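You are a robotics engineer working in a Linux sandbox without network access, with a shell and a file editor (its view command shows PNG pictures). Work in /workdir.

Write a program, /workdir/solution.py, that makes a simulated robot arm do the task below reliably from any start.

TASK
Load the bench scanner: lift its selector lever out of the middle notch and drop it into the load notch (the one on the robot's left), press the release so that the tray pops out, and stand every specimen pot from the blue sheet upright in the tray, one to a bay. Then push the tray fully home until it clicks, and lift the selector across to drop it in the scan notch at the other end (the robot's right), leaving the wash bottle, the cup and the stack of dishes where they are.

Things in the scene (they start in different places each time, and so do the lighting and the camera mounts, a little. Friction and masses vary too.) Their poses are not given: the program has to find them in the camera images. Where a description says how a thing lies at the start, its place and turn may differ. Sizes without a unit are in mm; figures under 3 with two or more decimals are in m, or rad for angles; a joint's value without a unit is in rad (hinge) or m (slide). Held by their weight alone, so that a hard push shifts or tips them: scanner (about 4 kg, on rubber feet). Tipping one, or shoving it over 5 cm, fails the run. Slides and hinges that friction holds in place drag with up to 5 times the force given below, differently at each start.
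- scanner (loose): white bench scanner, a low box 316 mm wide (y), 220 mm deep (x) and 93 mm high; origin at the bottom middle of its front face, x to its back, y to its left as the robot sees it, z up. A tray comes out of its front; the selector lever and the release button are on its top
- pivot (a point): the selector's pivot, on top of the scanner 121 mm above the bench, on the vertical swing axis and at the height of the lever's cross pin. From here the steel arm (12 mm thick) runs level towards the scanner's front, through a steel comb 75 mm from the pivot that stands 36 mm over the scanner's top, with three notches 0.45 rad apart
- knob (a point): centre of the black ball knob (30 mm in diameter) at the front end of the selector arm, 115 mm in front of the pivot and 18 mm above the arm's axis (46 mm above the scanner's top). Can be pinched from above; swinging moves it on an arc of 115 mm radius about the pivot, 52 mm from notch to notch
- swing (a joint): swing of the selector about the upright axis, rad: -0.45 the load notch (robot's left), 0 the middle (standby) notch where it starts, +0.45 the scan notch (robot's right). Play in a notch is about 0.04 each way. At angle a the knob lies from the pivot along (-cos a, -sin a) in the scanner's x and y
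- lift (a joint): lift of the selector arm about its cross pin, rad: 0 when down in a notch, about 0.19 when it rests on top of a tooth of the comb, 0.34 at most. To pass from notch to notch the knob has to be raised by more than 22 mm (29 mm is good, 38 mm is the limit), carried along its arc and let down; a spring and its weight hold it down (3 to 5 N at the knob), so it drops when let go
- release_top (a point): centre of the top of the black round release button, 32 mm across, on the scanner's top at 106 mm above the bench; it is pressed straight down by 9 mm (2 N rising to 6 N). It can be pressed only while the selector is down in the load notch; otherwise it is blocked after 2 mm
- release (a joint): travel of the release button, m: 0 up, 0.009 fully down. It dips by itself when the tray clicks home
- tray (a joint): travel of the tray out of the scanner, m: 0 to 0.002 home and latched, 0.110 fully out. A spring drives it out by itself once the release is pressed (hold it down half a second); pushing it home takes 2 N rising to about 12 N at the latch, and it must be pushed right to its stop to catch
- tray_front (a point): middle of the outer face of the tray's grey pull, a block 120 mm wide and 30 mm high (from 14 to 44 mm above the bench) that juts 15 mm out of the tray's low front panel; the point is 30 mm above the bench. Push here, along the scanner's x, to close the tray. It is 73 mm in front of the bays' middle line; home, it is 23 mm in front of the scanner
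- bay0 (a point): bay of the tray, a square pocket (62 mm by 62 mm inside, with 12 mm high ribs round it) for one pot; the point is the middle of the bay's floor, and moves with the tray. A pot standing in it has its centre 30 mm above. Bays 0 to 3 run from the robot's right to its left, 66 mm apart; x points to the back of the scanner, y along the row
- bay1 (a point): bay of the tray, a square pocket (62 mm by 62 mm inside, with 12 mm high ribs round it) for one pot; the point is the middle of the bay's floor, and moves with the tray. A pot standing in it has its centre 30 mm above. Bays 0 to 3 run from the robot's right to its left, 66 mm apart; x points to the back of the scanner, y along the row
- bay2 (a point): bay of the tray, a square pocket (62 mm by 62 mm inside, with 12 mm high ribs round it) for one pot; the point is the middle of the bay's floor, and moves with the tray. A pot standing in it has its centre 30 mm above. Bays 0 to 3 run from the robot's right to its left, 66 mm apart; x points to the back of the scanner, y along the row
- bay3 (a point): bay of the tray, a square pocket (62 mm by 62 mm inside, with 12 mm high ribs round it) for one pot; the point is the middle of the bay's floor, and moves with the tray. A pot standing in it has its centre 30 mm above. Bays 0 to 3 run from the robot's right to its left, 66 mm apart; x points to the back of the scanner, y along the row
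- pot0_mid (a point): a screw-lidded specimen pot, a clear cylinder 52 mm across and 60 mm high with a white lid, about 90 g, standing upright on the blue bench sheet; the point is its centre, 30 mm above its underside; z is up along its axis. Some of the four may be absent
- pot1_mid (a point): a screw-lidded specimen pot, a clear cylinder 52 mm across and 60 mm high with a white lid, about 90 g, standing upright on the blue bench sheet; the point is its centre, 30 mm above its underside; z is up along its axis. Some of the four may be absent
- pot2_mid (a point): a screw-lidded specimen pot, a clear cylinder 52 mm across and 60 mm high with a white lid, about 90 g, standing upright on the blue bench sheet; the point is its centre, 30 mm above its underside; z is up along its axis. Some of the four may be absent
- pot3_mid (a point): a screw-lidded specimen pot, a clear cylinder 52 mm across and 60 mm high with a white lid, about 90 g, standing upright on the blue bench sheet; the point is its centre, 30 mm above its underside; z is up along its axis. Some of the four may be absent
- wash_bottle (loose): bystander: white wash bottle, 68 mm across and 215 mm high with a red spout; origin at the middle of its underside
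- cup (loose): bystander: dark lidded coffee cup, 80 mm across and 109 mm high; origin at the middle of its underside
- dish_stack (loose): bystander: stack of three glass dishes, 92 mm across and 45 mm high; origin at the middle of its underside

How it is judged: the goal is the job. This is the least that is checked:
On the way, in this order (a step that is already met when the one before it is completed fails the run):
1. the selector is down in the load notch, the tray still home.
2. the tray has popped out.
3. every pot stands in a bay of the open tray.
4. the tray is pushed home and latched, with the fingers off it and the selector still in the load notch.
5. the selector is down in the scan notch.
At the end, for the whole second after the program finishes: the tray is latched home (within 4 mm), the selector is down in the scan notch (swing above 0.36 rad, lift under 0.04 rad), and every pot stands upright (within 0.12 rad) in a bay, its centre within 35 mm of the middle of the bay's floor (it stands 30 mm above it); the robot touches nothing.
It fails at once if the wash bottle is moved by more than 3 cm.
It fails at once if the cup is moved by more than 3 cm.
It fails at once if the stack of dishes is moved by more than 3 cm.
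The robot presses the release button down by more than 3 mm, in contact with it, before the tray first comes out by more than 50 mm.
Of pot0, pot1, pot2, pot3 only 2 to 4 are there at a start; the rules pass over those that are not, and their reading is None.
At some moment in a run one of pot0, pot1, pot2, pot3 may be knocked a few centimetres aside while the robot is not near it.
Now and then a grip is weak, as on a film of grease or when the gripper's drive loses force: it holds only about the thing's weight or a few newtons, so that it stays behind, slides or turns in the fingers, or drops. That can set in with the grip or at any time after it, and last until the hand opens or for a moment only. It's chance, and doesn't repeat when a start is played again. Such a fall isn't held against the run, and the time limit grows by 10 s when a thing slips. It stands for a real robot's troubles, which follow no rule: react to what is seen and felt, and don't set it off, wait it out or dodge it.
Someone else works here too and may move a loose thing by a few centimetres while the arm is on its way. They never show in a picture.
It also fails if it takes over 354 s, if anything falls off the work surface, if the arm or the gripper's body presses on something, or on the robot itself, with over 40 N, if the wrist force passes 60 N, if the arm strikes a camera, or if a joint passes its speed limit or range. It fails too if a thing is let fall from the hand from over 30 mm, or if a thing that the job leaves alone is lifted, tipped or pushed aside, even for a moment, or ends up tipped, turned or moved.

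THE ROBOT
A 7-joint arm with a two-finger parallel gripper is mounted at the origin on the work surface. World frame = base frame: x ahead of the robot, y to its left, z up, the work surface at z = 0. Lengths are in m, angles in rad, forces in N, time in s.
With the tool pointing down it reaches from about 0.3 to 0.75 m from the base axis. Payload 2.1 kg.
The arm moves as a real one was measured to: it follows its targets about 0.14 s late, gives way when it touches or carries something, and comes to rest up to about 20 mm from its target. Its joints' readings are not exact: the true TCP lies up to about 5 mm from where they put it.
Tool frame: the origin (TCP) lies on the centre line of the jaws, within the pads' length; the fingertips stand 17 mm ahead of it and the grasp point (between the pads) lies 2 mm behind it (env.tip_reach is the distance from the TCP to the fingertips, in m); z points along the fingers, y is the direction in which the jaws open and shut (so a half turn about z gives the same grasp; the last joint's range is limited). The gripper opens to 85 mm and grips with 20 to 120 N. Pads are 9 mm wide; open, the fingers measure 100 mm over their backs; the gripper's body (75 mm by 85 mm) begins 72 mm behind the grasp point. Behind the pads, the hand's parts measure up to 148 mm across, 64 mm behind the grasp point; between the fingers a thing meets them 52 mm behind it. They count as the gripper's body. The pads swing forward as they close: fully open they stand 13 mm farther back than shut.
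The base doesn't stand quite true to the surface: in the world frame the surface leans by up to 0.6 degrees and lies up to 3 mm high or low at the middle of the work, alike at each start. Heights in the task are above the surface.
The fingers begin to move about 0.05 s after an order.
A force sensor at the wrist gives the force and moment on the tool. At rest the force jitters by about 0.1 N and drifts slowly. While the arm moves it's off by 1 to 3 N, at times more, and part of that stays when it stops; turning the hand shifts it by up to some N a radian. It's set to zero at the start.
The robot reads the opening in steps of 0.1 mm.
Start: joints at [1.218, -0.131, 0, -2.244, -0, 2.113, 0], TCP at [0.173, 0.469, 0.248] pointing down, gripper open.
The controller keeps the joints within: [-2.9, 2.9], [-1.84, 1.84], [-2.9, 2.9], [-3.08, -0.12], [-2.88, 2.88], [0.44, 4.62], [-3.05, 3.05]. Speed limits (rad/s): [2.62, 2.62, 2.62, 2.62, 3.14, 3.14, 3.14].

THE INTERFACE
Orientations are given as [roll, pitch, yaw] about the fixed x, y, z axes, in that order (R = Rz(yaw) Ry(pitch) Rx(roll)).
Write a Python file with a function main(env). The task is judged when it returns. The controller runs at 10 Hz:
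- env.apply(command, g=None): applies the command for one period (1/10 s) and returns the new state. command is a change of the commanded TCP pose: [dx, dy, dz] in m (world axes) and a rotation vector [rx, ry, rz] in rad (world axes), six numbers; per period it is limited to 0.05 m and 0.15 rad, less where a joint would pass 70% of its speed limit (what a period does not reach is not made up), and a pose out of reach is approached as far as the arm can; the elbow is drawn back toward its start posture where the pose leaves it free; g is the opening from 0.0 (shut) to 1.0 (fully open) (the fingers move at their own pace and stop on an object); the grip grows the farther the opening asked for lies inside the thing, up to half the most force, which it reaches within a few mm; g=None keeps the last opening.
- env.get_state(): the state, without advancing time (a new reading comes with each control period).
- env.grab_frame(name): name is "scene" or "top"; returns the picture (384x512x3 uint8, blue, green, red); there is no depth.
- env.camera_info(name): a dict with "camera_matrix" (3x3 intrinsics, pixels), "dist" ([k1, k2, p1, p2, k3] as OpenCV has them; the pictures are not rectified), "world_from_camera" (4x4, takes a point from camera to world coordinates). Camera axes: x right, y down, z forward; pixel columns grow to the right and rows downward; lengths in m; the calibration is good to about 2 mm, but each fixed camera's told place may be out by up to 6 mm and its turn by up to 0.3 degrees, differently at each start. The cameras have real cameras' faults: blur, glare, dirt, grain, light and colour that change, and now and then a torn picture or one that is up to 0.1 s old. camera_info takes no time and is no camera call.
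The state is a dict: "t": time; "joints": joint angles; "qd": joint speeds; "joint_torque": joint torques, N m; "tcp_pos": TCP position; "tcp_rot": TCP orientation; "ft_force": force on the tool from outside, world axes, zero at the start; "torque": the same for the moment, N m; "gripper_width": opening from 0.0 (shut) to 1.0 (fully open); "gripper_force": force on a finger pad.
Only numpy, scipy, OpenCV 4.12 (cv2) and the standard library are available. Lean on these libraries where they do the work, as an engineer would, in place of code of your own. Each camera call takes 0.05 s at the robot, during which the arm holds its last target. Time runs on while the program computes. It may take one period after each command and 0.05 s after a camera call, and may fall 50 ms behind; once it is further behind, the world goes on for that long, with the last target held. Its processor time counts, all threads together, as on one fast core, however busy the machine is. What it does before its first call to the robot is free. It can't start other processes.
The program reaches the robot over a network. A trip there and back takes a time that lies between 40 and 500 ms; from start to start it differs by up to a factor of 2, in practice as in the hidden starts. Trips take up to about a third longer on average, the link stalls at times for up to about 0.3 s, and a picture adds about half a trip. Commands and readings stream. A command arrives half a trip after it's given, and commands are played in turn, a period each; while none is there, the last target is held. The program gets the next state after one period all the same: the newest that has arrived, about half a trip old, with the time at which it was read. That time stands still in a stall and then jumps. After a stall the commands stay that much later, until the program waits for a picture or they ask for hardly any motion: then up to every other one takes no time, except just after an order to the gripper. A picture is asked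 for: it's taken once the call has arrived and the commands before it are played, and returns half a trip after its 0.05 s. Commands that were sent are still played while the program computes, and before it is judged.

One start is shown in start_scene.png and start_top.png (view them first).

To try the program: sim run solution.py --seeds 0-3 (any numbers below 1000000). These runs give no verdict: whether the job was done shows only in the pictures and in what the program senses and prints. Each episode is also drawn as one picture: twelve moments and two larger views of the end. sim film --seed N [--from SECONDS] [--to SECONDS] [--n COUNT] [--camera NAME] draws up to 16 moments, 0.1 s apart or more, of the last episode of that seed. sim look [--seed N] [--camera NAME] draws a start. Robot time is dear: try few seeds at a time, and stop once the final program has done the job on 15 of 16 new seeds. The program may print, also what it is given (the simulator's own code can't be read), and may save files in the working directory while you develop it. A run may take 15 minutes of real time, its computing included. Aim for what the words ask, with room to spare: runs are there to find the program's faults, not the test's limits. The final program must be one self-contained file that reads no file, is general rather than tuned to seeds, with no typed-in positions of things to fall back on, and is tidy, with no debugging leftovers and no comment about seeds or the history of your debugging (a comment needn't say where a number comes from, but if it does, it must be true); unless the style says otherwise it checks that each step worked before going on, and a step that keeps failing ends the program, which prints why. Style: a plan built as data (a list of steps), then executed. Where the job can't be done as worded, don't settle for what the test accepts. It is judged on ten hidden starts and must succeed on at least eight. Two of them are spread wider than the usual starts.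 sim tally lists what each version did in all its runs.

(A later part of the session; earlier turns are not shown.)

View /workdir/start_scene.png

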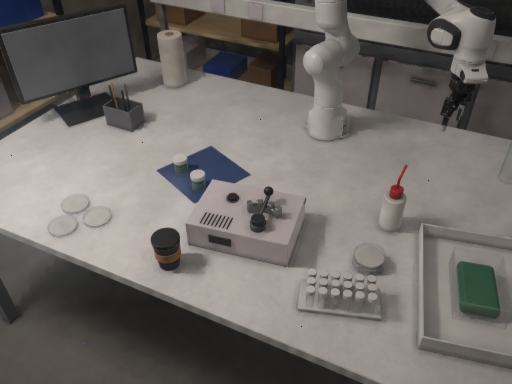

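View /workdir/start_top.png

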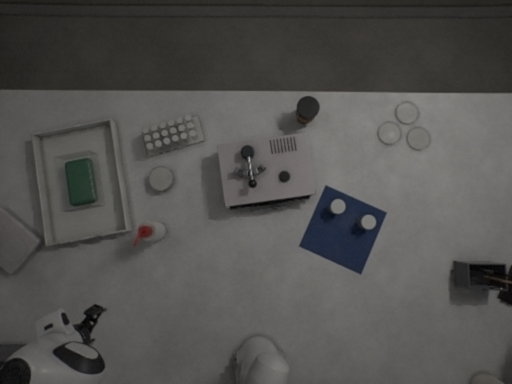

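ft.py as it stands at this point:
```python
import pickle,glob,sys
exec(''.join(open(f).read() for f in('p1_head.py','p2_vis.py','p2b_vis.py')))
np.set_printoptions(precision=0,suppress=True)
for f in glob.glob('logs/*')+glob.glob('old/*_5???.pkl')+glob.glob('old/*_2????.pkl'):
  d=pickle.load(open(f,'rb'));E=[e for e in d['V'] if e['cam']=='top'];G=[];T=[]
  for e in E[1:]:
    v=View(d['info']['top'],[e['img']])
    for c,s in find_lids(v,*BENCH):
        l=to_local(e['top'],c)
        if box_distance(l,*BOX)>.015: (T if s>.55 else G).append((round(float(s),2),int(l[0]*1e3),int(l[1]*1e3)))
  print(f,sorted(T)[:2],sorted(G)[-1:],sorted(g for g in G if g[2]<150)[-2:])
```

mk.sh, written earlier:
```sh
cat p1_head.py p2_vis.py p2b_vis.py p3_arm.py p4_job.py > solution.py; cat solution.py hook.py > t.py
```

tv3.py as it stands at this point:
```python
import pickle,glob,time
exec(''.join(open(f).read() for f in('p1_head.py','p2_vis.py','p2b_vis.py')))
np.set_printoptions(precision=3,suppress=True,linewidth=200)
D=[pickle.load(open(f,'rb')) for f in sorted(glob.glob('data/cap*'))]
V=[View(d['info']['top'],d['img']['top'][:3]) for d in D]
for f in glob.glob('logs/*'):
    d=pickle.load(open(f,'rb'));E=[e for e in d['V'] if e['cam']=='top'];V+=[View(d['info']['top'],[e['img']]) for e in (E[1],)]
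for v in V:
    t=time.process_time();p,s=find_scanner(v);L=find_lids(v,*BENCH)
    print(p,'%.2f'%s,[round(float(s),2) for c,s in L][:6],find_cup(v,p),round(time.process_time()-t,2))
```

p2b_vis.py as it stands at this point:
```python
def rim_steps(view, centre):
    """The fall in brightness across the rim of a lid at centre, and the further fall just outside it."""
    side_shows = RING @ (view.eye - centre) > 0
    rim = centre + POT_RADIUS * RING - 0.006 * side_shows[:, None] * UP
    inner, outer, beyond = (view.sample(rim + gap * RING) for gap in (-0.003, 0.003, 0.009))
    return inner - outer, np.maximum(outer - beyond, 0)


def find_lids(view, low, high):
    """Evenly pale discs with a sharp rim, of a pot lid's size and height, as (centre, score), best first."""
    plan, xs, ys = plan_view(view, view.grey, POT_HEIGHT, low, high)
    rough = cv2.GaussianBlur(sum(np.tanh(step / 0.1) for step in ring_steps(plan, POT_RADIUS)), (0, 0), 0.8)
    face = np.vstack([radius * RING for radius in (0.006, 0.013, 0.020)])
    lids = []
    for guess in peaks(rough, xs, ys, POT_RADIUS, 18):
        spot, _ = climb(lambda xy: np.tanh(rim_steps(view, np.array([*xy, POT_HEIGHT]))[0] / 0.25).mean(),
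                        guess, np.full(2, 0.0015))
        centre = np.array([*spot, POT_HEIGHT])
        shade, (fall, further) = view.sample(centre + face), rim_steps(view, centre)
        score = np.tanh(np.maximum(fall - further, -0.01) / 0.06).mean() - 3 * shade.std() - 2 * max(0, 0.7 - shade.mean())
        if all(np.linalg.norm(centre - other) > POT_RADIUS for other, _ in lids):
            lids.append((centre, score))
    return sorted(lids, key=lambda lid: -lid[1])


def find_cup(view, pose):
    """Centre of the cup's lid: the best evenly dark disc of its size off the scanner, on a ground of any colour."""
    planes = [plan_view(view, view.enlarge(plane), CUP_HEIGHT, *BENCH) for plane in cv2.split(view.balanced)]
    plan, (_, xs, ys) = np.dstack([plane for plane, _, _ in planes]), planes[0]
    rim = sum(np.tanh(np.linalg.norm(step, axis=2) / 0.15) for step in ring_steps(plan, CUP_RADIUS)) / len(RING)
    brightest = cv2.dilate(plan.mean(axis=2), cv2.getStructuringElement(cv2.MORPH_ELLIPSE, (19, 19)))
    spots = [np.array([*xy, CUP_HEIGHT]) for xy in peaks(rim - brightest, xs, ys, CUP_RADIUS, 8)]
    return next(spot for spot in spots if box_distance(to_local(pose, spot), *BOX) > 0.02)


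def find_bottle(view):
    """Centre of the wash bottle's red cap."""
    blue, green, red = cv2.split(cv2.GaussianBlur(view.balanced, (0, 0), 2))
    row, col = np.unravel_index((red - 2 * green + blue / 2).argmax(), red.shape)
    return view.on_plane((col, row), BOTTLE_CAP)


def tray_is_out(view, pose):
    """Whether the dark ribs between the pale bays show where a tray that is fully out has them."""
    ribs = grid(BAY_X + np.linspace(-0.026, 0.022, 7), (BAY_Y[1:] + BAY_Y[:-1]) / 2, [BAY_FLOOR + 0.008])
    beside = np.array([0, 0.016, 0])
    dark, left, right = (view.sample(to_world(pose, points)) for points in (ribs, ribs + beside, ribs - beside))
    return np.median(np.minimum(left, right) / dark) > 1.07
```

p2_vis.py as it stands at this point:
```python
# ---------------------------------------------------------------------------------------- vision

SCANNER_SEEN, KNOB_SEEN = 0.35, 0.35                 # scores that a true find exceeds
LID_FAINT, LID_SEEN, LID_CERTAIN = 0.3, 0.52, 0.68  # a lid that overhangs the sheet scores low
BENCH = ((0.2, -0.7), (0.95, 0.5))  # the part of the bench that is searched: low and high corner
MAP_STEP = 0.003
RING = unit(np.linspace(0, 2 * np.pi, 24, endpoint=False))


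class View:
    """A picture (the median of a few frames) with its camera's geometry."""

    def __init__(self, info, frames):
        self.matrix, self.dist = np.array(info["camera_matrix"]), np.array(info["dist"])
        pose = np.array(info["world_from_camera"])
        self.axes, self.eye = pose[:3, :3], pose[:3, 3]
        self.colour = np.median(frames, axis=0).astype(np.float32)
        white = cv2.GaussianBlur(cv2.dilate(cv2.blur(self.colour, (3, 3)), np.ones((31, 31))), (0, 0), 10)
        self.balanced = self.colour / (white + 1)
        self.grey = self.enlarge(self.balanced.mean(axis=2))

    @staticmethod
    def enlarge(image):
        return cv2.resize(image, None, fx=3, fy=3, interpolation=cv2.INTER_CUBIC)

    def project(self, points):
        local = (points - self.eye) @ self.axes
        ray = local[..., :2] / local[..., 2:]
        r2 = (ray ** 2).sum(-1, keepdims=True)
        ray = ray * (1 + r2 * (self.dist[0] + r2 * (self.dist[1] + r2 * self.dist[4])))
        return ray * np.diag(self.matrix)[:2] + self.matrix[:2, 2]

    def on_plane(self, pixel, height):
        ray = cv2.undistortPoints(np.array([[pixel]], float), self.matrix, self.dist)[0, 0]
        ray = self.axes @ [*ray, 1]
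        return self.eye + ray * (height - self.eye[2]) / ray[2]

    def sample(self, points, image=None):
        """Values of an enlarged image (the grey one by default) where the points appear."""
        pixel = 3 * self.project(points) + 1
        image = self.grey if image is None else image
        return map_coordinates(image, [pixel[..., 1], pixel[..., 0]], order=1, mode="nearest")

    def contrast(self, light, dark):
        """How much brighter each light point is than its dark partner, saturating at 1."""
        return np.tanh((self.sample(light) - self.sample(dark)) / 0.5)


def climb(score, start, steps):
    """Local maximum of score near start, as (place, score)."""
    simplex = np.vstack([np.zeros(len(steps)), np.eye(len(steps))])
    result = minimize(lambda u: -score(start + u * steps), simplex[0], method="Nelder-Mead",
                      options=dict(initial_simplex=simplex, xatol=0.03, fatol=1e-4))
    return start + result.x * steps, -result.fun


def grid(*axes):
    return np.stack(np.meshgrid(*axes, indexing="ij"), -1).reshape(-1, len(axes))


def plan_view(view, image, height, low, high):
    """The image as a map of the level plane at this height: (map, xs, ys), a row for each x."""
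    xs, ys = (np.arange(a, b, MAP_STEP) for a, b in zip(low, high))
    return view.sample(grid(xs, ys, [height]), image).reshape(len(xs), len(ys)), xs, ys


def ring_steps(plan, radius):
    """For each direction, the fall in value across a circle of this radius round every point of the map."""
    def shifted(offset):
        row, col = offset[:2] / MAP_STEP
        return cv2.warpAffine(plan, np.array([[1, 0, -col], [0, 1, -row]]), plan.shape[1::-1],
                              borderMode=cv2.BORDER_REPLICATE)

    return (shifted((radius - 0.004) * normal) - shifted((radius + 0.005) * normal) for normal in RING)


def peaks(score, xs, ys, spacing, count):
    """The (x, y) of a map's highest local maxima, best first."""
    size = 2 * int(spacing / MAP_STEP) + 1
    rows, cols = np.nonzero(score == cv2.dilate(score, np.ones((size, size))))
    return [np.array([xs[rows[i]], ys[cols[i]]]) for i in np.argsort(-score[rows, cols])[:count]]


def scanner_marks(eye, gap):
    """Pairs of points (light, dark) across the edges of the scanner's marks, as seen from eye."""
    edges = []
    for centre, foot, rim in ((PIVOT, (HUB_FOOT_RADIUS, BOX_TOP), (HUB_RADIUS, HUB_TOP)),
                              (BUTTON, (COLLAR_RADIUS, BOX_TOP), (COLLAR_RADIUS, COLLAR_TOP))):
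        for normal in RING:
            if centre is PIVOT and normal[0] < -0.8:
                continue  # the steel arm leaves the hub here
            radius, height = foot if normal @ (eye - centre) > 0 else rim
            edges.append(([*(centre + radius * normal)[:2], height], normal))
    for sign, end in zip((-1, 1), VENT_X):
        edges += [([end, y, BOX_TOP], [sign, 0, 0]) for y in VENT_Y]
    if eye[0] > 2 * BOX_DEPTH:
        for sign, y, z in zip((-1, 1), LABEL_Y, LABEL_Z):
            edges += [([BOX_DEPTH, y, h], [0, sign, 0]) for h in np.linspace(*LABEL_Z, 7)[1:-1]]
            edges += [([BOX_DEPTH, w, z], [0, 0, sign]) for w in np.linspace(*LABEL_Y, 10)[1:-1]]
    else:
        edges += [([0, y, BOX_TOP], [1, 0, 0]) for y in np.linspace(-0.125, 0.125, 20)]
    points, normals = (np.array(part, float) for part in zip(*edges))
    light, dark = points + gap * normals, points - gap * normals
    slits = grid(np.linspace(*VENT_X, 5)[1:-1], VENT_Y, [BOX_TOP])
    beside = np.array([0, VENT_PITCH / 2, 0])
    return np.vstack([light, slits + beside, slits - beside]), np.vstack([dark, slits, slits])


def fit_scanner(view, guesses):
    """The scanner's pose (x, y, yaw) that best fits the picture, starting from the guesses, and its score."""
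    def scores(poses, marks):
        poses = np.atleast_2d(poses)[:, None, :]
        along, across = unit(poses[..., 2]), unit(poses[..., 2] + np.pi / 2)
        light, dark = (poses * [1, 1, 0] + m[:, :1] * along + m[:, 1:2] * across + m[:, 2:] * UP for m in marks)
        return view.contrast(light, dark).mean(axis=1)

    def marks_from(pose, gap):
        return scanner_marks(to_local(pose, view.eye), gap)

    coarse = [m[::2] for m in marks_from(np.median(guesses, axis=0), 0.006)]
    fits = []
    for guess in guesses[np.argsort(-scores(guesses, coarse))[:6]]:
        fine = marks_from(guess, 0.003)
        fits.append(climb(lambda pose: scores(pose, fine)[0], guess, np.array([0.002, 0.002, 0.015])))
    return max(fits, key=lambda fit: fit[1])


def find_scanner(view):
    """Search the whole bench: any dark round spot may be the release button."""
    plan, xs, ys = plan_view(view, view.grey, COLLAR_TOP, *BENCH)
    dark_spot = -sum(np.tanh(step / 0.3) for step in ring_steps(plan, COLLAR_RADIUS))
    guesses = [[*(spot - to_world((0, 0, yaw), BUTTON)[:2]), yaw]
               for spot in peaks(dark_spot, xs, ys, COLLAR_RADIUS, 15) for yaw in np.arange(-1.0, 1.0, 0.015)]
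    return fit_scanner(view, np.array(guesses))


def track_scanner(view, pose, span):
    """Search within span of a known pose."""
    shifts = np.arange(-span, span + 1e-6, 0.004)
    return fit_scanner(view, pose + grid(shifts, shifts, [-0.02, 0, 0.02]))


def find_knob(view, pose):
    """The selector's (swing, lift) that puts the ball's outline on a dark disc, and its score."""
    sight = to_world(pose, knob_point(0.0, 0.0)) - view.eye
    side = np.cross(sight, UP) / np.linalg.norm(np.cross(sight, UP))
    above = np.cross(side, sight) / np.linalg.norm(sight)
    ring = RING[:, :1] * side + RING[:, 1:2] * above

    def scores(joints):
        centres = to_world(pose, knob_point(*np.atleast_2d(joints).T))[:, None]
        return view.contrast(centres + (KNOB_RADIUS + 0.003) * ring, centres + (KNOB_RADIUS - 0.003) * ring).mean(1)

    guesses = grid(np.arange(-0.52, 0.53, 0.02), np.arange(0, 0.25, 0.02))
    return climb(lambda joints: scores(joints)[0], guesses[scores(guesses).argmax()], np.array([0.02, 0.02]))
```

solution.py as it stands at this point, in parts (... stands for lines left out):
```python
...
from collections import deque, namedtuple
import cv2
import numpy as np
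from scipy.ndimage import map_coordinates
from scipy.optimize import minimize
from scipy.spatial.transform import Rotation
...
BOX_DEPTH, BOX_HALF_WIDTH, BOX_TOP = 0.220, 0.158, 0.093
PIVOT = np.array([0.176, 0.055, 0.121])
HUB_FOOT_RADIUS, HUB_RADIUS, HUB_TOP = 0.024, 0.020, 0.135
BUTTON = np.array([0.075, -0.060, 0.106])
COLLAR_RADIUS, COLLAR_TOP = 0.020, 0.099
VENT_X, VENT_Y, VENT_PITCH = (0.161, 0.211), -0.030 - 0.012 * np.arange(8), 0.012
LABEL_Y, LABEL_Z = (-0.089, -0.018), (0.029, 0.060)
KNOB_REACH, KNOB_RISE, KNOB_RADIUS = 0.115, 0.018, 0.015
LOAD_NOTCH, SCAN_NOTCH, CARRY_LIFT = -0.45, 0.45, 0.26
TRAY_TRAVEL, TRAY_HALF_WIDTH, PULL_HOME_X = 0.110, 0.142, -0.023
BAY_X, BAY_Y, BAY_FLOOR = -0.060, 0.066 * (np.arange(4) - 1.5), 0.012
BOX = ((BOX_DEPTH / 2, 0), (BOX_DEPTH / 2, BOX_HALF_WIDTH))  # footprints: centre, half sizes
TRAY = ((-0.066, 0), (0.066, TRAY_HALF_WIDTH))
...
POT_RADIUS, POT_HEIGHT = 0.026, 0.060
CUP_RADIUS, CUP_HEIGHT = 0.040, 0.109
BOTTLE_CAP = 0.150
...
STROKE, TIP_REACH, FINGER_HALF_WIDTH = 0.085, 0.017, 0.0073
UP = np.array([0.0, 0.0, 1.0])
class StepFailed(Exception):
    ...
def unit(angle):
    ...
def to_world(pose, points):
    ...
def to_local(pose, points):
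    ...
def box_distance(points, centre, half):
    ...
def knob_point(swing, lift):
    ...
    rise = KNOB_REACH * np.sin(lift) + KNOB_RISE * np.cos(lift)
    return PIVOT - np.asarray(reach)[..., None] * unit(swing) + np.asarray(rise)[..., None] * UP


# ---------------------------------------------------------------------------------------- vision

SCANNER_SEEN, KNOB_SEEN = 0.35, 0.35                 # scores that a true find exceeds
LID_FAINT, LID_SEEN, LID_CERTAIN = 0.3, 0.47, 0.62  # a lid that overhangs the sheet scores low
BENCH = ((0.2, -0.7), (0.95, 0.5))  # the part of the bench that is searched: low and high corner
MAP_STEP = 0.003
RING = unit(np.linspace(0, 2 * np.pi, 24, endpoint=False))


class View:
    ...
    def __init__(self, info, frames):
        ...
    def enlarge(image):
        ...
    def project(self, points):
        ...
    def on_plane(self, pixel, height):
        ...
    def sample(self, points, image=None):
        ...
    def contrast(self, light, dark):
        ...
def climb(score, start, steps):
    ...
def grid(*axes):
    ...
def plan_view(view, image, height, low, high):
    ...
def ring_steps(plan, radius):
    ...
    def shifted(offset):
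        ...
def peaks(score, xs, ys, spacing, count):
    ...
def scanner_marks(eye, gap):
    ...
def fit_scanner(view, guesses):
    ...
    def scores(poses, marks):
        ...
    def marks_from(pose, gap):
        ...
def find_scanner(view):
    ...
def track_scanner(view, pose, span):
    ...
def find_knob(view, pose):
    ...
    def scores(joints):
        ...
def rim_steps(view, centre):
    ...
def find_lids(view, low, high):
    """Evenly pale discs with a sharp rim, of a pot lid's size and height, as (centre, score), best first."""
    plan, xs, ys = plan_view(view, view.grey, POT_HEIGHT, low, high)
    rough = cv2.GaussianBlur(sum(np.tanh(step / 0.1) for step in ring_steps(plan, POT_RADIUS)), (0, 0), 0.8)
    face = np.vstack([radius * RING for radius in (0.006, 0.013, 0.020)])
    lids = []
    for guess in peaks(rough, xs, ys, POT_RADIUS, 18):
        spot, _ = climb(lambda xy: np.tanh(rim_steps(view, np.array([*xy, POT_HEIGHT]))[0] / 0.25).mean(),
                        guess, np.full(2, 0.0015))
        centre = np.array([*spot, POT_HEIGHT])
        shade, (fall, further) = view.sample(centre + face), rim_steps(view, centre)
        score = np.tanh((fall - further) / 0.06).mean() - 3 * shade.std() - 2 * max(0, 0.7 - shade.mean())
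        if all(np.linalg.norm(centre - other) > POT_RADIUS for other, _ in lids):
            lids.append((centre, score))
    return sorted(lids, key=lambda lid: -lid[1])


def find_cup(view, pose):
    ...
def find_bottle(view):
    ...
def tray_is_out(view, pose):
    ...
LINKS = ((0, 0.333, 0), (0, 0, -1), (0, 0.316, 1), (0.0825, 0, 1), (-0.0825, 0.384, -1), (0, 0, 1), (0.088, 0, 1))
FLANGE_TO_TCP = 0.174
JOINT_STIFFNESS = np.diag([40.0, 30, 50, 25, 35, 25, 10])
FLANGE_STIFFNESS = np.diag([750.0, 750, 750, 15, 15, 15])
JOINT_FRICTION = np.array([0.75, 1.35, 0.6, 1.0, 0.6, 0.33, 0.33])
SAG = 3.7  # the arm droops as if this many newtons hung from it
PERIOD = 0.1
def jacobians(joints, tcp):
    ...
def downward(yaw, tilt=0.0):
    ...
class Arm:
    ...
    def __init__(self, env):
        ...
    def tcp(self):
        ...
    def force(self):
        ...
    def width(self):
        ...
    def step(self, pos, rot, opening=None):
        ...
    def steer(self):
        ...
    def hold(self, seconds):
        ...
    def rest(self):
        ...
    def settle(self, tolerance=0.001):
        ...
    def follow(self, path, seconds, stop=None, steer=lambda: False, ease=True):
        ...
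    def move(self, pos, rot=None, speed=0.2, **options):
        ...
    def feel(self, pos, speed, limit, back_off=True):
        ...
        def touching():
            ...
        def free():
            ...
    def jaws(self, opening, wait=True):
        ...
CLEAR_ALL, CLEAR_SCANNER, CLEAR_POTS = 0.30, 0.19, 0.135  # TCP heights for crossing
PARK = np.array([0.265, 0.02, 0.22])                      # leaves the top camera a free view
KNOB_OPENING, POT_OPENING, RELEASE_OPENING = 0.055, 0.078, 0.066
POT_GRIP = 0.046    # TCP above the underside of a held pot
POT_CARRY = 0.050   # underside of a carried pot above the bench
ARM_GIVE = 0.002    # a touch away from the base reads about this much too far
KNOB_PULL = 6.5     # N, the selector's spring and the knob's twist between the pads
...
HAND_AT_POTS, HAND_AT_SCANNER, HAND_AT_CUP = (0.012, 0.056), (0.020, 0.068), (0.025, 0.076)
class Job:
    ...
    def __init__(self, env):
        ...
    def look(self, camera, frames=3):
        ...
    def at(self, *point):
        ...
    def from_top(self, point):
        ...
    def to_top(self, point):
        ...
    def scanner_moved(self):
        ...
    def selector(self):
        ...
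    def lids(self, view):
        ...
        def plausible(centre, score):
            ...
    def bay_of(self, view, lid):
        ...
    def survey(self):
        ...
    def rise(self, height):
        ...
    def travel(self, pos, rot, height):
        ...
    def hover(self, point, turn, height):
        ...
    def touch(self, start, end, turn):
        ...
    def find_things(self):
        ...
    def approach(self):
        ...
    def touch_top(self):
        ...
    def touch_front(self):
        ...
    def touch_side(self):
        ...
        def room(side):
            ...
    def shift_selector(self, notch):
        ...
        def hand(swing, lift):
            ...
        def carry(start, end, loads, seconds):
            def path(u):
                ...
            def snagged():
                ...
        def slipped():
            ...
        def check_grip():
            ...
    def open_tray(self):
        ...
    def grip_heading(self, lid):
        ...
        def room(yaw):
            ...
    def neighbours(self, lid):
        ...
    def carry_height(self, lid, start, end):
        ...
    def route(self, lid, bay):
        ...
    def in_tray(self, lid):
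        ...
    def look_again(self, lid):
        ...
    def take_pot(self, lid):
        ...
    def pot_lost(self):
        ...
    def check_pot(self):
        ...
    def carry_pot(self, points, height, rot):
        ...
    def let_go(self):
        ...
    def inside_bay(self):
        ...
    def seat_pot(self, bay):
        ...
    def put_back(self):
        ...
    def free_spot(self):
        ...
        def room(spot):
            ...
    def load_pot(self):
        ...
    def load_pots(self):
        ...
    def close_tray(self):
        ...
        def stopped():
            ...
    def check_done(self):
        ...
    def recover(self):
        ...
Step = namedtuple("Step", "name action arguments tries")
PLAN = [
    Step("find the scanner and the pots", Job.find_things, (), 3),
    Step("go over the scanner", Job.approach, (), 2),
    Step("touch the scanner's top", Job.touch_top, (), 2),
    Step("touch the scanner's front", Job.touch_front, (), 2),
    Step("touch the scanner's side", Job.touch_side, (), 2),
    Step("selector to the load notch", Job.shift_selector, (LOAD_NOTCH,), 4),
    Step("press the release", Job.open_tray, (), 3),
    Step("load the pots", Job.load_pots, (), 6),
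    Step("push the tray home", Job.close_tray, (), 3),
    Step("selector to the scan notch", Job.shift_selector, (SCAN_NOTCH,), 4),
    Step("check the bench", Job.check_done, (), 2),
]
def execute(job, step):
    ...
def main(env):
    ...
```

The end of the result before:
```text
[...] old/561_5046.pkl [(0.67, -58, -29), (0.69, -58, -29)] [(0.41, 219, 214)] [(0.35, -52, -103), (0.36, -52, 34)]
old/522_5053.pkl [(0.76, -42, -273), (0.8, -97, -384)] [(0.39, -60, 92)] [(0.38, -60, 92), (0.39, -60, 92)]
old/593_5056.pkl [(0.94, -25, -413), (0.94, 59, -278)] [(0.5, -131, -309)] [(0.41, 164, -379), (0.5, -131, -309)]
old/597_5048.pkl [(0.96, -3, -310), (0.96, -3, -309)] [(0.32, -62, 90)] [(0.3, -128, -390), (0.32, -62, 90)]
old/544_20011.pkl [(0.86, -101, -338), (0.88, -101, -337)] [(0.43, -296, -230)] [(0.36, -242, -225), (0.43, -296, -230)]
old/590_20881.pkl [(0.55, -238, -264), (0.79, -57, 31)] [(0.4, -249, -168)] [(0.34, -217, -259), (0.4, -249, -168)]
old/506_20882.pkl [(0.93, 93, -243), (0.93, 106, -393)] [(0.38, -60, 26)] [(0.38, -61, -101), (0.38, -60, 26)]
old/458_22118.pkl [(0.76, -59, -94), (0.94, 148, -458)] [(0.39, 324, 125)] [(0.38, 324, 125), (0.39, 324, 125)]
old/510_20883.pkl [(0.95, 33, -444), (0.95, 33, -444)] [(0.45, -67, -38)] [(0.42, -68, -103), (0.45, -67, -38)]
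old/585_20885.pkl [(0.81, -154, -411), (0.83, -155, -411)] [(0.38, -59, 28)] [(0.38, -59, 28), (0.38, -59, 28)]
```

```bash
cd /workdir; python3 - <<'E'
s=open('p2b_vis.py').read()
s=s.replace("np.tanh(np.maximum(fall - further, -0.01) / 0.06)","np.tanh((fall - further) / 0.06)")
open('p2b_vis.py','w').write(s)
s=open('p2_vis.py').read()
s=s.replace("0.3, 0.52, 0.68  #","0.3, 0.47, 0.62  #")
open('p2_vis.py','w').write(s)
E
sh mk.sh; cat p4_job.py
```

```bash
cd /workdir; sed -i 's/s>.55/s>.47/' ft.py; python3 ft.py; sim tally | tail -20
```

```text
# ------------------------------------------------------------------------------------------- job

CLEAR_ALL, CLEAR_SCANNER, CLEAR_POTS = 0.30, 0.19, 0.135  # TCP heights for crossing
PARK = np.array([0.265, 0.02, 0.22])                      # leaves the top camera a free view
KNOB_OPENING, POT_OPENING, RELEASE_OPENING = 0.055, 0.078, 0.066
POT_GRIP = 0.046    # TCP above the underside of a held pot
POT_CARRY = 0.050   # underside of a carried pot above the bench
ARM_GIVE = 0.002    # a touch away from the base reads about this much too far
KNOB_PULL = 6.5     # N, the selector's spring and the knob's twist between the pads

# The hand seen from above, as half sizes (across the jaws, along them), up to each height over the bench.
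HAND_AT_POTS, HAND_AT_SCANNER, HAND_AT_CUP = (0.012, 0.056), (0.020, 0.068), (0.025, 0.076)


class Job:
    """What is known about the bench, and the steps that act on it."""

    def __init__(self, env):
        self.env, self.arm = env, Arm(env)
        self.eye = np.array(env.camera_info("top")["world_from_camera"])[:3, 3]
        self.pose = None           # the scanner's (x, y, yaw) in the arm's coordinates
        self.level = 0.0           # the bench's height in the arm's coordinates
        self.top_pose = None       # the scanner's pose according to the top camera
        self.scene_pose = None     # and according to the scene camera
        self.cup = self.bottle = None
        self.pot_count = 0
        self.loose = []            # lids of the pots not yet loaded
        self.homes = []            # where the top camera first saw the pots
        self.in_hand, self.holding = None, False
        self.filled = set()        # bays that a pot was felt to seat in

    # What the cameras show.

    def look(self, camera, frames=3):
        return View(self.env.camera_info(camera), [self.env.grab_frame(camera) for _ in range(frames)])

    def at(self, *point):
        """A point of the scanner's frame in the arm's coordinates."""
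        return to_world(self.pose, point) + self.level * UP

    def from_top(self, point):
        """Where the arm finds what the top camera puts at point."""
        return to_world(self.pose, to_local(self.top_pose, point))

    def to_top(self, point):
        return to_world(self.top_pose, to_local(self.pose, point))

    def scanner_moved(self):
        """Follow the scanner with the scene camera.  Returns whether it has moved, and the view."""
        for frames in (1, 3, 5):
            view = self.look("scene", frames)
            pose, score = track_scanner(view, self.scene_pose, 0.004 if frames == 1 else 0.072)
            change = pose - self.scene_pose
            if score > SCANNER_SEEN and np.linalg.norm(change[:2]) < 0.0025 and abs(change[2]) < 0.012:
                return False
            if score > SCANNER_SEEN and frames > 1:
                print(f"the scanner has moved by {1000 * np.linalg.norm(change[:2]):.0f} mm")
                self.pose, self.top_pose, self.scene_pose = self.pose + change, self.top_pose + change, pose
                return True
        raise StepFailed("the scene camera cannot see the scanner")

    def selector(self):
        """The selector's (swing, lift), from the scene camera."""
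        for frames in (2, 5):
            joints, score = find_knob(self.look("scene", frames), self.scene_pose)
            if score > KNOB_SEEN:
                return joints
        raise StepFailed("the scene camera cannot see the knob")

    def lids(self, view):
        """The lids that the top camera shows, as (centre in the arm's coordinates, score), best first."""
        def plausible(centre, score):
            near_home = any(np.linalg.norm(centre - home) < 0.1 for home in self.homes)
            off_scanner = box_distance(to_local(self.top_pose, centre), *BOX) > 0.015
            return off_scanner and score > (LID_FAINT if near_home else LID_SEEN)

        return [(self.from_top(centre), score) for centre, score in find_lids(view, *BENCH) if plausible(centre, score)]

    def bay_of(self, view, lid):
        """The bay that a lid is over, or None."""
        seen = view.on_plane(view.project(self.to_top(lid)), POT_HEIGHT + BAY_FLOOR)
        x, y, _ = to_local(self.top_pose, seen)
        bay = int(abs(BAY_Y - y).argmin())
        return bay if max(abs(x - BAY_X), abs(y - BAY_Y[bay])) < 0.012 else None

    def survey(self):
        """Move out of the top camera's way, and find the cup and the pots that are not in their bays."""
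        self.travel(PARK, downward(-np.pi / 2), CLEAR_POTS)
        self.arm.hold(0.3)
        self.scanner_moved()
        view = self.look("top")
        pose, score = track_scanner(view, self.top_pose, 0.004)
        if score > SCANNER_SEEN:
            self.top_pose = pose
        self.cup = self.from_top(find_cup(view, self.top_pose))
        every = [(lid, score, self.bay_of(view, lid)) for lid, score in self.lids(view)]
        lids = [(lid, score) for lid, score, bay in every if bay not in self.filled]
        certain = sum(score > LID_CERTAIN for _, score in lids)
        if len(self.filled) + certain > self.pot_count:  # one too many: has a pot left its bay?
            self.filled &= {bay for _, _, bay in every}
        self.pot_count = min(max(self.pot_count, len(self.filled) + certain), len(BAY_Y))
        self.loose = [lid for lid, _ in lids[:self.pot_count - len(self.filled)]]
        return view

    # Moving about.

    def rise(self, height):
        self.arm.load = 0.0
        if self.arm.pos[2] < height:
            self.arm.move([*self.arm.pos[:2], height], speed=0.12)

    def travel(self, pos, rot, height):
        """Up to a safe height, across, and down to pos."""
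        self.rise(height)
        self.arm.trim = np.zeros(3)
        self.arm.move([pos[0], pos[1], max(height, pos[2])], rot, speed=0.22)
        if pos[2] < height:
            self.arm.move(pos, speed=0.1)

    def hover(self, point, turn, height):
        """Go to a point of the scanner's frame, following the scanner if it is moved meanwhile."""
        for _ in range(3):
            self.travel(self.at(*point), downward(self.pose[2] + turn), height)
            if not self.scanner_moved():
                return
        raise StepFailed("the scanner does not stay still")

    def touch(self, start, end, turn):
        """Feel from start towards end with shut fingers.  Returns the contact in the scanner's frame."""
        self.hover((*start[:2], CLEAR_POTS), turn, CLEAR_POTS)
        if start[2] < CLEAR_POTS and self.arm.feel(self.at(*start), 0.04, 5) is not None:
            raise StepFailed("something is in the way beside the scanner")
        self.arm.rest()
        contact = self.arm.feel(self.at(*end), 0.013, 3)
        self.arm.move(self.at(*start), speed=0.06)
        if contact is None:
            raise StepFailed("the fingers did not meet the scanner")
        return to_local(self.pose, contact - self.level * UP)

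    # The steps.

    def find_things(self):
        top = self.look("top")
        self.top_pose, top_score = find_scanner(top)
        self.scene_pose, scene_score = track_scanner(self.look("scene"), self.top_pose, 0.06)
        if min(top_score, scene_score) < SCANNER_SEEN:
            raise StepFailed("the scanner was not found")
        self.pose = self.top_pose.copy()
        self.cup, self.bottle = find_cup(top, self.pose), find_bottle(top)
        self.homes = [lid for lid, score in self.lids(top) if score > LID_CERTAIN][:len(BAY_Y)]
        self.pot_count = len(self.homes)
        if not self.pot_count:
            raise StepFailed("no pot was found")
        print(f"{self.pot_count} pots to load")

    def approach(self):
        self.arm.jaws(0, wait=False)
        self.travel(self.at(-0.05, -0.08, CLEAR_ALL), downward(self.pose[2]), CLEAR_ALL)
        self.hover((0.035, -0.11, 0.16), 0, 0.16)

    def touch_top(self):
        height = BOX_TOP + TIP_REACH
        self.level += self.touch((0.035, -0.11, CLEAR_POTS), (0.035, -0.11, height - 0.02), 0)[2] - height

    def touch_front(self):
        height = BOX_TOP + TIP_REACH - 0.012
        left, right = (self.touch((-0.032, y, height), (0.02, y, height), 0) for y in (0.06, -0.135))
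        slope = (left[0] - right[0]) / (left[1] - right[1])
        if abs(slope) > 0.03:
            raise StepFailed("the touches do not agree with the picture")
        ahead = left[0] - slope * left[1] + FINGER_HALF_WIDTH - ARM_GIVE
        self.pose = self.pose + ahead * unit(self.pose[2]) - [0, 0, slope]

    def touch_side(self):
        height, wall = BOX_TOP + TIP_REACH - 0.012, BOX_HALF_WIDTH + FINGER_HALF_WIDTH

        def room(side):
            spot = self.at(0.02, side * (wall + 0.025), 0)
            return min(np.linalg.norm((spot - self.cup)[:2]), np.linalg.norm((spot - self.bottle)[:2]) - 0.06)

        side = -1 if room(-1) > min(0.09, room(1)) else 1
        contact = self.touch((0.02, side * (wall + 0.025), height), (0.02, side * (wall - 0.025), height), -np.pi / 2)
        self.pose = self.pose + (contact[1] - side * wall) * unit(self.pose[2] + np.pi / 2)

    def shift_selector(self, notch):
        """Pinch the knob where it is, lift it over the comb and let it down in the notch."""
        arm = self.arm
        arm.jaws(KNOB_OPENING, wait=False)
        self.rise(CLEAR_SCANNER)
        self.scanner_moved()
        swing, lift = self.selector()
        lift = 0.0 if lift < 0.09 else min(lift, 0.19)

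        def hand(swing, lift):
            return self.at(*knob_point(swing, lift)) - 0.002 * UP, downward(self.pose[2] + swing)

        def carry(start, end, loads, seconds):
            def path(u):
                arm.load = np.interp(u, (0, 0.25, 1), loads)
                return hand(*(np.array(start) + u * (np.array(end) - start)))

            def snagged():
                return np.linalg.norm((arm.force - zero)[:2]) > 10

            zero = arm.force
            arm.follow(path, seconds, stop=lambda: slipped() or snagged(), steer=lambda: True)
            if snagged():
                raise StepFailed("the selector is caught on the comb")

        def slipped():
            return abs(arm.width - 2 * KNOB_RADIUS) > 0.006

        def check_grip():
            if slipped():
                raise StepFailed("the knob is not between the fingers")

        self.hover((*knob_point(swing, lift)[:2], CLEAR_SCANNER + lift * KNOB_REACH), swing, CLEAR_SCANNER)
        arm.settle(0.002)
        if arm.feel(hand(swing, lift)[0], 0.035, 6) is not None:
            raise StepFailed("a finger came down on something beside the knob")
        arm.settle()
        arm.jaws(0)
        check_grip()
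        carry((swing, lift), (swing, CARRY_LIFT), (0, KNOB_PULL, KNOB_PULL), 1.2)
        arm.settle(0.002)
        check_grip()
        carry((swing, CARRY_LIFT), (notch, CARRY_LIFT), (KNOB_PULL,) * 3, 1.0 + 2.2 * abs(notch - swing))
        arm.settle(0.0015)
        check_grip()
        carry((notch, CARRY_LIFT), (notch, 0.0), (KNOB_PULL, KNOB_PULL, 0), 1.5)
        arm.rest()
        arm.jaws(KNOB_OPENING)
        self.rise(CLEAR_SCANNER + 0.03)
        arm.rest()
        swing, lift = self.selector()
        if abs(swing - notch) > 0.09 or lift > 0.07:
            raise StepFailed(f"the selector is at swing {swing:.2f}, lift {lift:.2f}, not down in its notch")

    def open_tray(self):
        arm = self.arm
        arm.jaws(0, wait=False)
        up = BUTTON[2] + TIP_REACH
        self.hover((*BUTTON[:2], up + 0.02), 0, CLEAR_SCANNER)
        arm.settle(0.002)
        bottom = arm.feel(self.at(*BUTTON[:2], up - 0.035), 0.018, 10, back_off=False)
        arm.hold(0.6)
        depth = self.at(0, 0, up)[2] - arm.tcp[2]
        self.rise(CLEAR_SCANNER)
        if bottom is None or depth < 0.006:
            raise StepFailed(f"the release went down only {1000 * depth:.0f} mm")
        view = self.survey()
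        if not tray_is_out(view, self.top_pose):
            raise StepFailed("the tray has not come out")

    def grip_heading(self, lid):
        """The hand's heading for this pot.  As far as its neighbours allow, the jaws close along the line from
        the top camera, since a pot's place is least certain that way and closing centres it."""
        outline = {half: grid(np.linspace(-half[0], half[0], 3), np.linspace(-half[1], half[1], 11), [0])
                   for half in (HAND_AT_POTS, HAND_AT_SCANNER, HAND_AT_CUP)}

        def room(yaw):
            low, middle, high = (to_world((*lid[:2], yaw), points) for points in outline.values())
            gaps = [box_distance(to_local(self.pose, middle), *BOX).min(),
                    np.linalg.norm((high - self.cup)[:, :2], axis=1).min() - CUP_RADIUS - 0.01]
            gaps += [np.linalg.norm((low - other)[:, :2], axis=1).min() - POT_RADIUS
                     for other in self.neighbours(lid)]
            return min(gaps)

        away = lid - self.eye
        wanted = np.arctan2(away[1], away[0]) + np.pi / 2
        return max(np.arange(-2.4, 0.75, 0.1), key=lambda yaw: min(room(yaw), 0.015) - 0.002 * abs(np.sin(yaw - wanted)))

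    def neighbours(self, lid):
        """All the pots but the one at lid."""
        pots = self.loose + [self.at(BAY_X, BAY_Y[bay], 0) for bay in self.filled]
        return [pot for pot in pots if np.linalg.norm((pot - lid)[:2]) > POT_RADIUS]

    def carry_height(self, lid, start, end):
        """The lowest safe height for the underside of a pot carried straight from start to end."""
        line = np.linspace(start, end, 40)
        height = POT_CARRY
        if any(np.linalg.norm((line - pot)[:, :2], axis=1).min() < 2 * POT_RADIUS + 0.008
               for pot in self.neighbours(lid)):
            height = POT_HEIGHT + BAY_FLOOR + 0.018
        if box_distance(to_local(self.pose, line), *BOX).min() < 0.052:
            height = BOX_TOP + 0.018
        if np.linalg.norm((line - self.cup)[:, :2], axis=1).min() < CUP_RADIUS + 0.06:
            height = CUP_HEIGHT + 0.02
        return height

    def route(self, lid, bay):
        """The way to a bay, as (waypoints, height): straight, or else round by the tray's near end."""
        goal = self.at(BAY_X, BAY_Y[bay], 0)
        routes = [[goal]] + [[self.at(x, y, 0), goal] for x in (-0.07, -0.13, -0.2) for y in (-0.2, -0.28, -0.36)]
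        heights = []
        for points in routes:
            heights.append(max(self.carry_height(lid, a, b) for a, b in zip([lid] + points, points)))
        return routes[int(np.argmin(heights))], min(heights)

    def in_tray(self, lid):
        return box_distance(to_local(self.pose, lid), *TRAY) < 0.012

    def look_again(self, lid):
        """Stop just short of a pot, where the top camera still sees it, and return where it is now."""
        bearing = np.arctan2(lid[1], lid[0])
        lean = (lid - self.eye) @ unit(bearing) * 0.4 / self.eye[2]  # of the line of sight, at the wrist's height
        reach = max(np.linalg.norm(lid[:2]) - 0.12 - max(lean, -0.03), PARK[0])
        height = self.level + CLEAR_POTS + 0.01
        self.travel(reach * unit(bearing) + height * UP, downward(self.grip_heading(lid)), height)
        self.arm.hold(0.2)
        near = [other for other, score in self.lids(self.look("top"))
                if score > LID_CERTAIN and np.linalg.norm(other - lid) < 0.09
                and all(np.linalg.norm((other - pot)[:2]) > POT_RADIUS for pot in self.neighbours(lid))]
        now = min(near, key=lambda other: np.linalg.norm(other - lid), default=lid)
        if np.linalg.norm(now - lid) < 0.003:
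            return lid  # it has not moved, and the first picture was free of the arm's shadow
        self.loose = [now if pot is lid else pot for pot in self.loose]
        return now

    def take_pot(self, lid):
        """Grip a pot by its lid."""
        arm = self.arm
        floor = self.level + (BAY_FLOOR + 0.004 if self.in_tray(lid) else 0)
        arm.move([*lid[:2], arm.pos[2]], downward(self.grip_heading(lid)), speed=0.13)
        arm.move([*lid[:2], floor + POT_HEIGHT + 0.03], speed=0.08)
        arm.settle(0.0015)
        if arm.feel(np.array([*lid[:2], floor + POT_GRIP]), 0.035, 5) is not None:
            raise StepFailed("a finger came down on a pot")
        arm.settle()
        arm.jaws(0)
        if abs(arm.width - 2 * POT_RADIUS) > 0.008:
            raise StepFailed(f"the fingers did not close on the pot (opening {1000 * arm.width:.0f} mm)")
        self.holding = True

    def pot_lost(self):
        return self.arm.width < POT_RADIUS

    def check_pot(self):
        if self.pot_lost():
            self.holding = False
            raise StepFailed("the pot has slipped from the fingers")

    def carry_pot(self, points, height, rot):
        """Lift the held pot's underside to height and carry it through the points."""
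        arm = self.arm
        height = max(arm.pos[2], self.level + height + POT_GRIP)
        arm.move([*arm.pos[:2], height], speed=0.06, stop=self.pot_lost)
        arm.hold(0.3)
        for point in points:
            self.check_pot()
            arm.move([*point[:2], height], rot, speed=0.13, stop=self.pot_lost)
        self.check_pot()

    def let_go(self):
        self.arm.rest()
        self.arm.jaws(RELEASE_OPENING)
        self.holding = False

    def inside_bay(self):
        """Whether the held pot, just raised off what it met, is low enough for a rib to stop it sideways."""
        arm = self.arm
        start = arm.tcp + 0.003 * UP
        arm.move(start)
        arm.settle(0.0015)
        blocked = arm.feel(start - 0.016 * unit(self.pose[2]), 0.013, 2.5) is not None
        arm.move(start)
        if blocked:
            arm.rest()
            arm.feel(start - 0.008 * UP, 0.013, 2.5)
        return blocked

    def seat_pot(self, bay):
        """Lower the held pot into the bay.  An early stop is a rib, or else the pot has slid down in the fingers."""
        arm = self.arm
        seated = BAY_FLOOR + POT_GRIP
        for dx, dy in ((0, 0), (0, -0.005), (0, 0.005), (-0.004, 0), (0.004, 0)):
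            x, y = BAY_X + dx, BAY_Y[bay] + dy
            self.rise(self.level + seated + 0.03)
            arm.move(self.at(x, y, seated + 0.03), speed=0.04)
            arm.settle()
            self.check_pot()
            contact = arm.feel(self.at(x, y, seated - 0.012), 0.018, 3)
            self.check_pot()
            if (contact is not None and contact[2] < self.level + seated + 0.008) or self.inside_bay():
                return
            if contact is None:
                break
        raise StepFailed("the pot does not go down into its bay")

    def put_back(self):
        """Stand the held pot on the sheet, where it can be gripped afresh."""
        arm = self.arm
        self.loose = [lid for lid in self.loose if lid is not self.in_hand]
        spot = self.free_spot()
        self.carry_pot([spot], self.carry_height(arm.pos, arm.pos, spot) + 0.015, downward(self.grip_heading(spot)))
        arm.move([*spot[:2], self.level + POT_GRIP + 0.035], speed=0.07)
        arm.rest()
        arm.feel(np.array([*spot[:2], self.level + POT_GRIP - 0.025]), 0.025, 3.5)
        self.let_go()

    def free_spot(self):
        """The place among the pots' starting places, or between them, with most room round it."""
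        spots = [self.from_top((a + b) / 2) for a in self.homes for b in self.homes]

        def room(spot):
            local = to_local(self.pose, spot)
            return min(box_distance(local, *BOX), box_distance(local, *TRAY) + 0.02,
                       np.linalg.norm((spot - self.cup)[:2]) - CUP_RADIUS - 0.02,
                       *(np.linalg.norm((spot - lid)[:2]) - POT_RADIUS for lid in self.loose))

        return max(spots, key=room)

    def load_pot(self):
        """Move one pot to the farthest empty bay.  One that has fallen into the tray goes back on the sheet first."""
        bay = max(set(range(self.pot_count)) - self.filled)
        goal = self.at(BAY_X, BAY_Y[bay], 0)
        lid = min(self.loose, key=lambda lid: (not self.in_tray(lid), self.route(lid, bay)[1], np.linalg.norm(lid - goal)))
        self.arm.jaws(POT_OPENING, wait=False)
        self.in_hand = lid = self.look_again(lid)
        self.take_pot(lid)
        if self.in_tray(lid):
            self.put_back()
            return
        self.scanner_moved()
        self.carry_pot(*self.route(lid, bay), downward(self.pose[2] - np.pi / 2))
        self.scanner_moved()
        self.seat_pot(bay)
        self.let_go()
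        self.filled.add(bay)

    def load_pots(self):
        for _ in range(2 * self.pot_count):
            if len(self.filled) == self.pot_count:
                return
            if not self.loose:
                raise StepFailed("a pot is missing")
            self.load_pot()
            self.survey()
        raise StepFailed("the pots do not stay in their bays")

    def close_tray(self):
        """Push the pull to its stop, then draw back: a tray that has not latched follows the fingers."""
        arm = self.arm
        arm.jaws(0, wait=False)
        height, home = 0.024 + TIP_REACH, PULL_HOME_X - FINGER_HALF_WIDTH
        start = home - TRAY_TRAVEL - 0.018
        self.hover((start, 0, CLEAR_POTS - 0.02), 0, CLEAR_POTS)
        if arm.feel(self.at(start, 0, height), 0.04, 6) is not None:
            raise StepFailed("something is in the way in front of the tray")
        zero, inward = arm.force, unit(self.pose[2])

        def stopped():
            return (zero - arm.force) @ inward > 15 or to_local(self.pose, arm.tcp)[0] > home + 0.007

        if arm.feel(self.at(home - 0.005, 0, height), 0.035, 15, back_off=False) is None:
            arm.move(self.at(home + 0.06, 0, height), speed=0.013, stop=stopped, ease=False)
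        arm.hold(0.5)
        short = home - to_local(self.pose, arm.tcp)[0]
        arm.move(self.at(home - 0.022, 0, height), speed=0.04)
        arm.rest()
        pushing = (zero - arm.force) @ inward
        if short > 0.006 or pushing > 3.5:
            arm.move(self.at(start, 0, height), speed=0.04)
            raise StepFailed(f"the tray has not latched (it stopped {1000 * short:.0f} mm short)")

    def check_done(self):
        view = self.survey()
        if tray_is_out(view, self.top_pose) or any(score > LID_CERTAIN for _, score in self.lids(view)):
            raise StepFailed("the tray is out or a pot is left on the bench")

    def recover(self):
        """After a failed step: let go, draw the hand up and look again."""
        if self.holding:
            self.put_back()
        if self.pose is not None:
            self.arm.rest()
            self.arm.trim, self.arm.load = np.zeros(3), 0.0
            self.arm.move(self.arm.tcp)
            self.arm.jaws(min(max(self.arm.width + 0.015, KNOB_OPENING), STROKE))
            self.rise(CLEAR_SCANNER + 0.03)
            self.survey()


Step = namedtuple("Step", "name action arguments tries")

PLAN = [
    Step("find the scanner and the pots", Job.find_things, (), 3),
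    Step("go over the scanner", Job.approach, (), 2),
    Step("touch the scanner's top", Job.touch_top, (), 2),
    Step("touch the scanner's front", Job.touch_front, (), 2),
    Step("touch the scanner's side", Job.touch_side, (), 2),
    Step("selector to the load notch", Job.shift_selector, (LOAD_NOTCH,), 4),
    Step("press the release", Job.open_tray, (), 3),
    Step("load the pots", Job.load_pots, (), 6),
    Step("push the tray home", Job.close_tray, (), 3),
    Step("selector to the scan notch", Job.shift_selector, (SCAN_NOTCH,), 4),
    Step("check the bench", Job.check_done, (), 2),
]


def execute(job, step):
    """Carry out a step, again if it fails.  Returns whether it worked."""
    for attempt in range(step.tries):
        try:
            if attempt:
                job.recover()
            step.action(job, *step.arguments)
        except StepFailed as reason:
            print(f"{job.arm.state['t']:5.1f} s  {step.name}: failed, {reason}")
        else:
            print(f"{job.arm.state['t']:5.1f} s  {step.name}: done")
            return True
    return False


def main(env):
    job = Job(env)
    for step in PLAN:
        if not execute(job, step):
            print(f"giving up: '{step.name}' failed {step.tries} times")
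            return
```

```text
logs/588_4255.pkl [(0.68, -60, 100), (0.69, -91, -357)] [(0.47, -175, -328)] [(0.33, -31, -175), (0.47, -175, -328)]
logs/521_15192.pkl [(0.49, -97, 261), (0.95, -87, -420)] [(0.46, -97, 261)] [(0.24, -247, -319), (0.29, -288, -298)]
logs/565_17992.pkl [(0.57, -271, -185), (0.65, -271, -184)] [(0.24, -78, 433)] [(0.15, -274, -122), (0.24, -436, -219)]
logs/581_4254.pkl [(0.93, -52, -368), (0.94, 92, -444)] [(0.37, -105, 232)] [(0.12, -166, -345), (0.24, -268, -295)]
logs/565_20562.pkl [(0.76, -56, 34), (0.76, -56, 34)] [(0.27, 245, 221)] [(0.05, -364, -354), (0.13, -295, -232)]
logs/529_4257.pkl [(0.68, 254, -483), (0.69, 254, -483)] [(0.35, -199, 252)] [(0.21, 6, -437), (0.23, -155, -360)]
logs/531_19577.pkl [(0.64, 179, -317), (0.66, 178, -316)] [(0.33, -56, 88)] [(0.33, -155, -346), (0.33, -56, 88)]
logs/599_4259.pkl [(0.9, -68, -280), (0.92, -152, -350)] [(0.36, -69, -31)] [(0.34, -69, -30), (0.36, -69, -31)]
old/561_5046.pkl [(0.53, -58, -29), (0.62, -58, -29)] [(0.29, 219, 214)] [(0.15, -277, -322), (0.16, -52, -103)]
old/522_5053.pkl [(0.69, -42, -273), (0.74, -43, -272)] [(0.27, -148, -71)] [(0.24, -162, -274), (0.27, -148, -71)]
old/593_5056.pkl [(0.94, -25, -413), (0.94, 59, -278)] [(0.36, -131, -309)] [(0.32, 164, -379), (0.36, -131, -309)]
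old/597_5048.pkl [(0.96, -3, -310), (0.96, -3, -309)] [(0.24, -76, 343)] [(0.18, -222, -360), (0.18, -128, -390)]
old/544_20011.pkl [(0.86, -101, -338), (0.88, -101, -337)] [(0.28, -296, -230)] [(0.27, -242, -225), (0.28, -296, -230)]
old/590_20881.pkl [(0.53, -238, -264), (0.79, -57, 31)] [(0.29, -249, -168)] [(0.19, -347, -105), (0.29, -249, -168)]
old/506_20882.pkl [(0.93, 93, -243), (0.93, 106, -393)] [(0.23, -141, 362)] [(0.19, -60, 26), (0.22, -93, -377)]
old/458_22118.pkl [(0.73, -59, -94), (0.94, 148, -458)] [(0.29, 293, -303)] [(0.27, 324, 125), (0.29, 293, -303)]
old/510_20883.pkl [(0.95, 33, -444), (0.95, 33, -444)] [(0.39, -68, -103)] [(0.38, -67, -38), (0.39, -68, -103)]
old/585_20885.pkl [(0.78, -154, -411), (0.81, -154, -411)] [(0.24, 105, 343)] [(0.21, -361, -73), (0.23, -397, -121)]
version 1, cap.py: 2 runs, on seeds 0-1; peak wrist force 0 N, highest fall 0 mm, largest shift of a thing to be left alone 0 mm
version 2, cap.py: 14 runs, on seeds 2-15; peak wrist force 0 N, highest fall 0 mm, largest shift of a thing to be left alone 0 mm
version 3, e1.py: 1 runs, on seeds 0; peak wrist force 22 N, highest fall 0 mm, largest shift of a thing to be left alone 0 mm
version 4, e2.py: 2 runs, on seeds 1-2; peak wrist force 2 N, highest fall 0 mm, largest shift of a thing to be left alone 0 mm
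version 5, t.py: 1 runs, on seeds 3; peak wrist force 7 N, highest fall 0 mm, largest shift of a thing to be left alone 0 mm
version 6, t.py: 1 runs, on seeds 3; peak wrist force 12 N, highest fall 0 mm, largest shift of a thing to be left alone 0 mm
version 7, t.py: 2 runs, on seeds 0-1; peak wrist force 15 N, highest fall 0 mm, largest shift of a thing to be left alone 0 mm
version 8, t.py: 4 runs, on seeds 0-3; peak wrist force 26 N, highest fall 0 mm, largest shift of a thing to be left alone 0 mm
version 9, x.py: 1 runs, on seeds 1; peak wrist force 14 N, highest fall 1 mm, largest shift of a thing to be left alone 0 mm
version 10, t.py: 8 runs, on seeds 4-11; peak wrist force 25 N, highest fall 0 mm, largest shift of a thing to be left alone 0 mm
version 11, t.py: 8 runs, on seeds 4,12-18; peak wrist force 20 N, highest fall 0 mm, largest shift of a thing to be left alone 0 mm
The program as it stands hasn't run.
```

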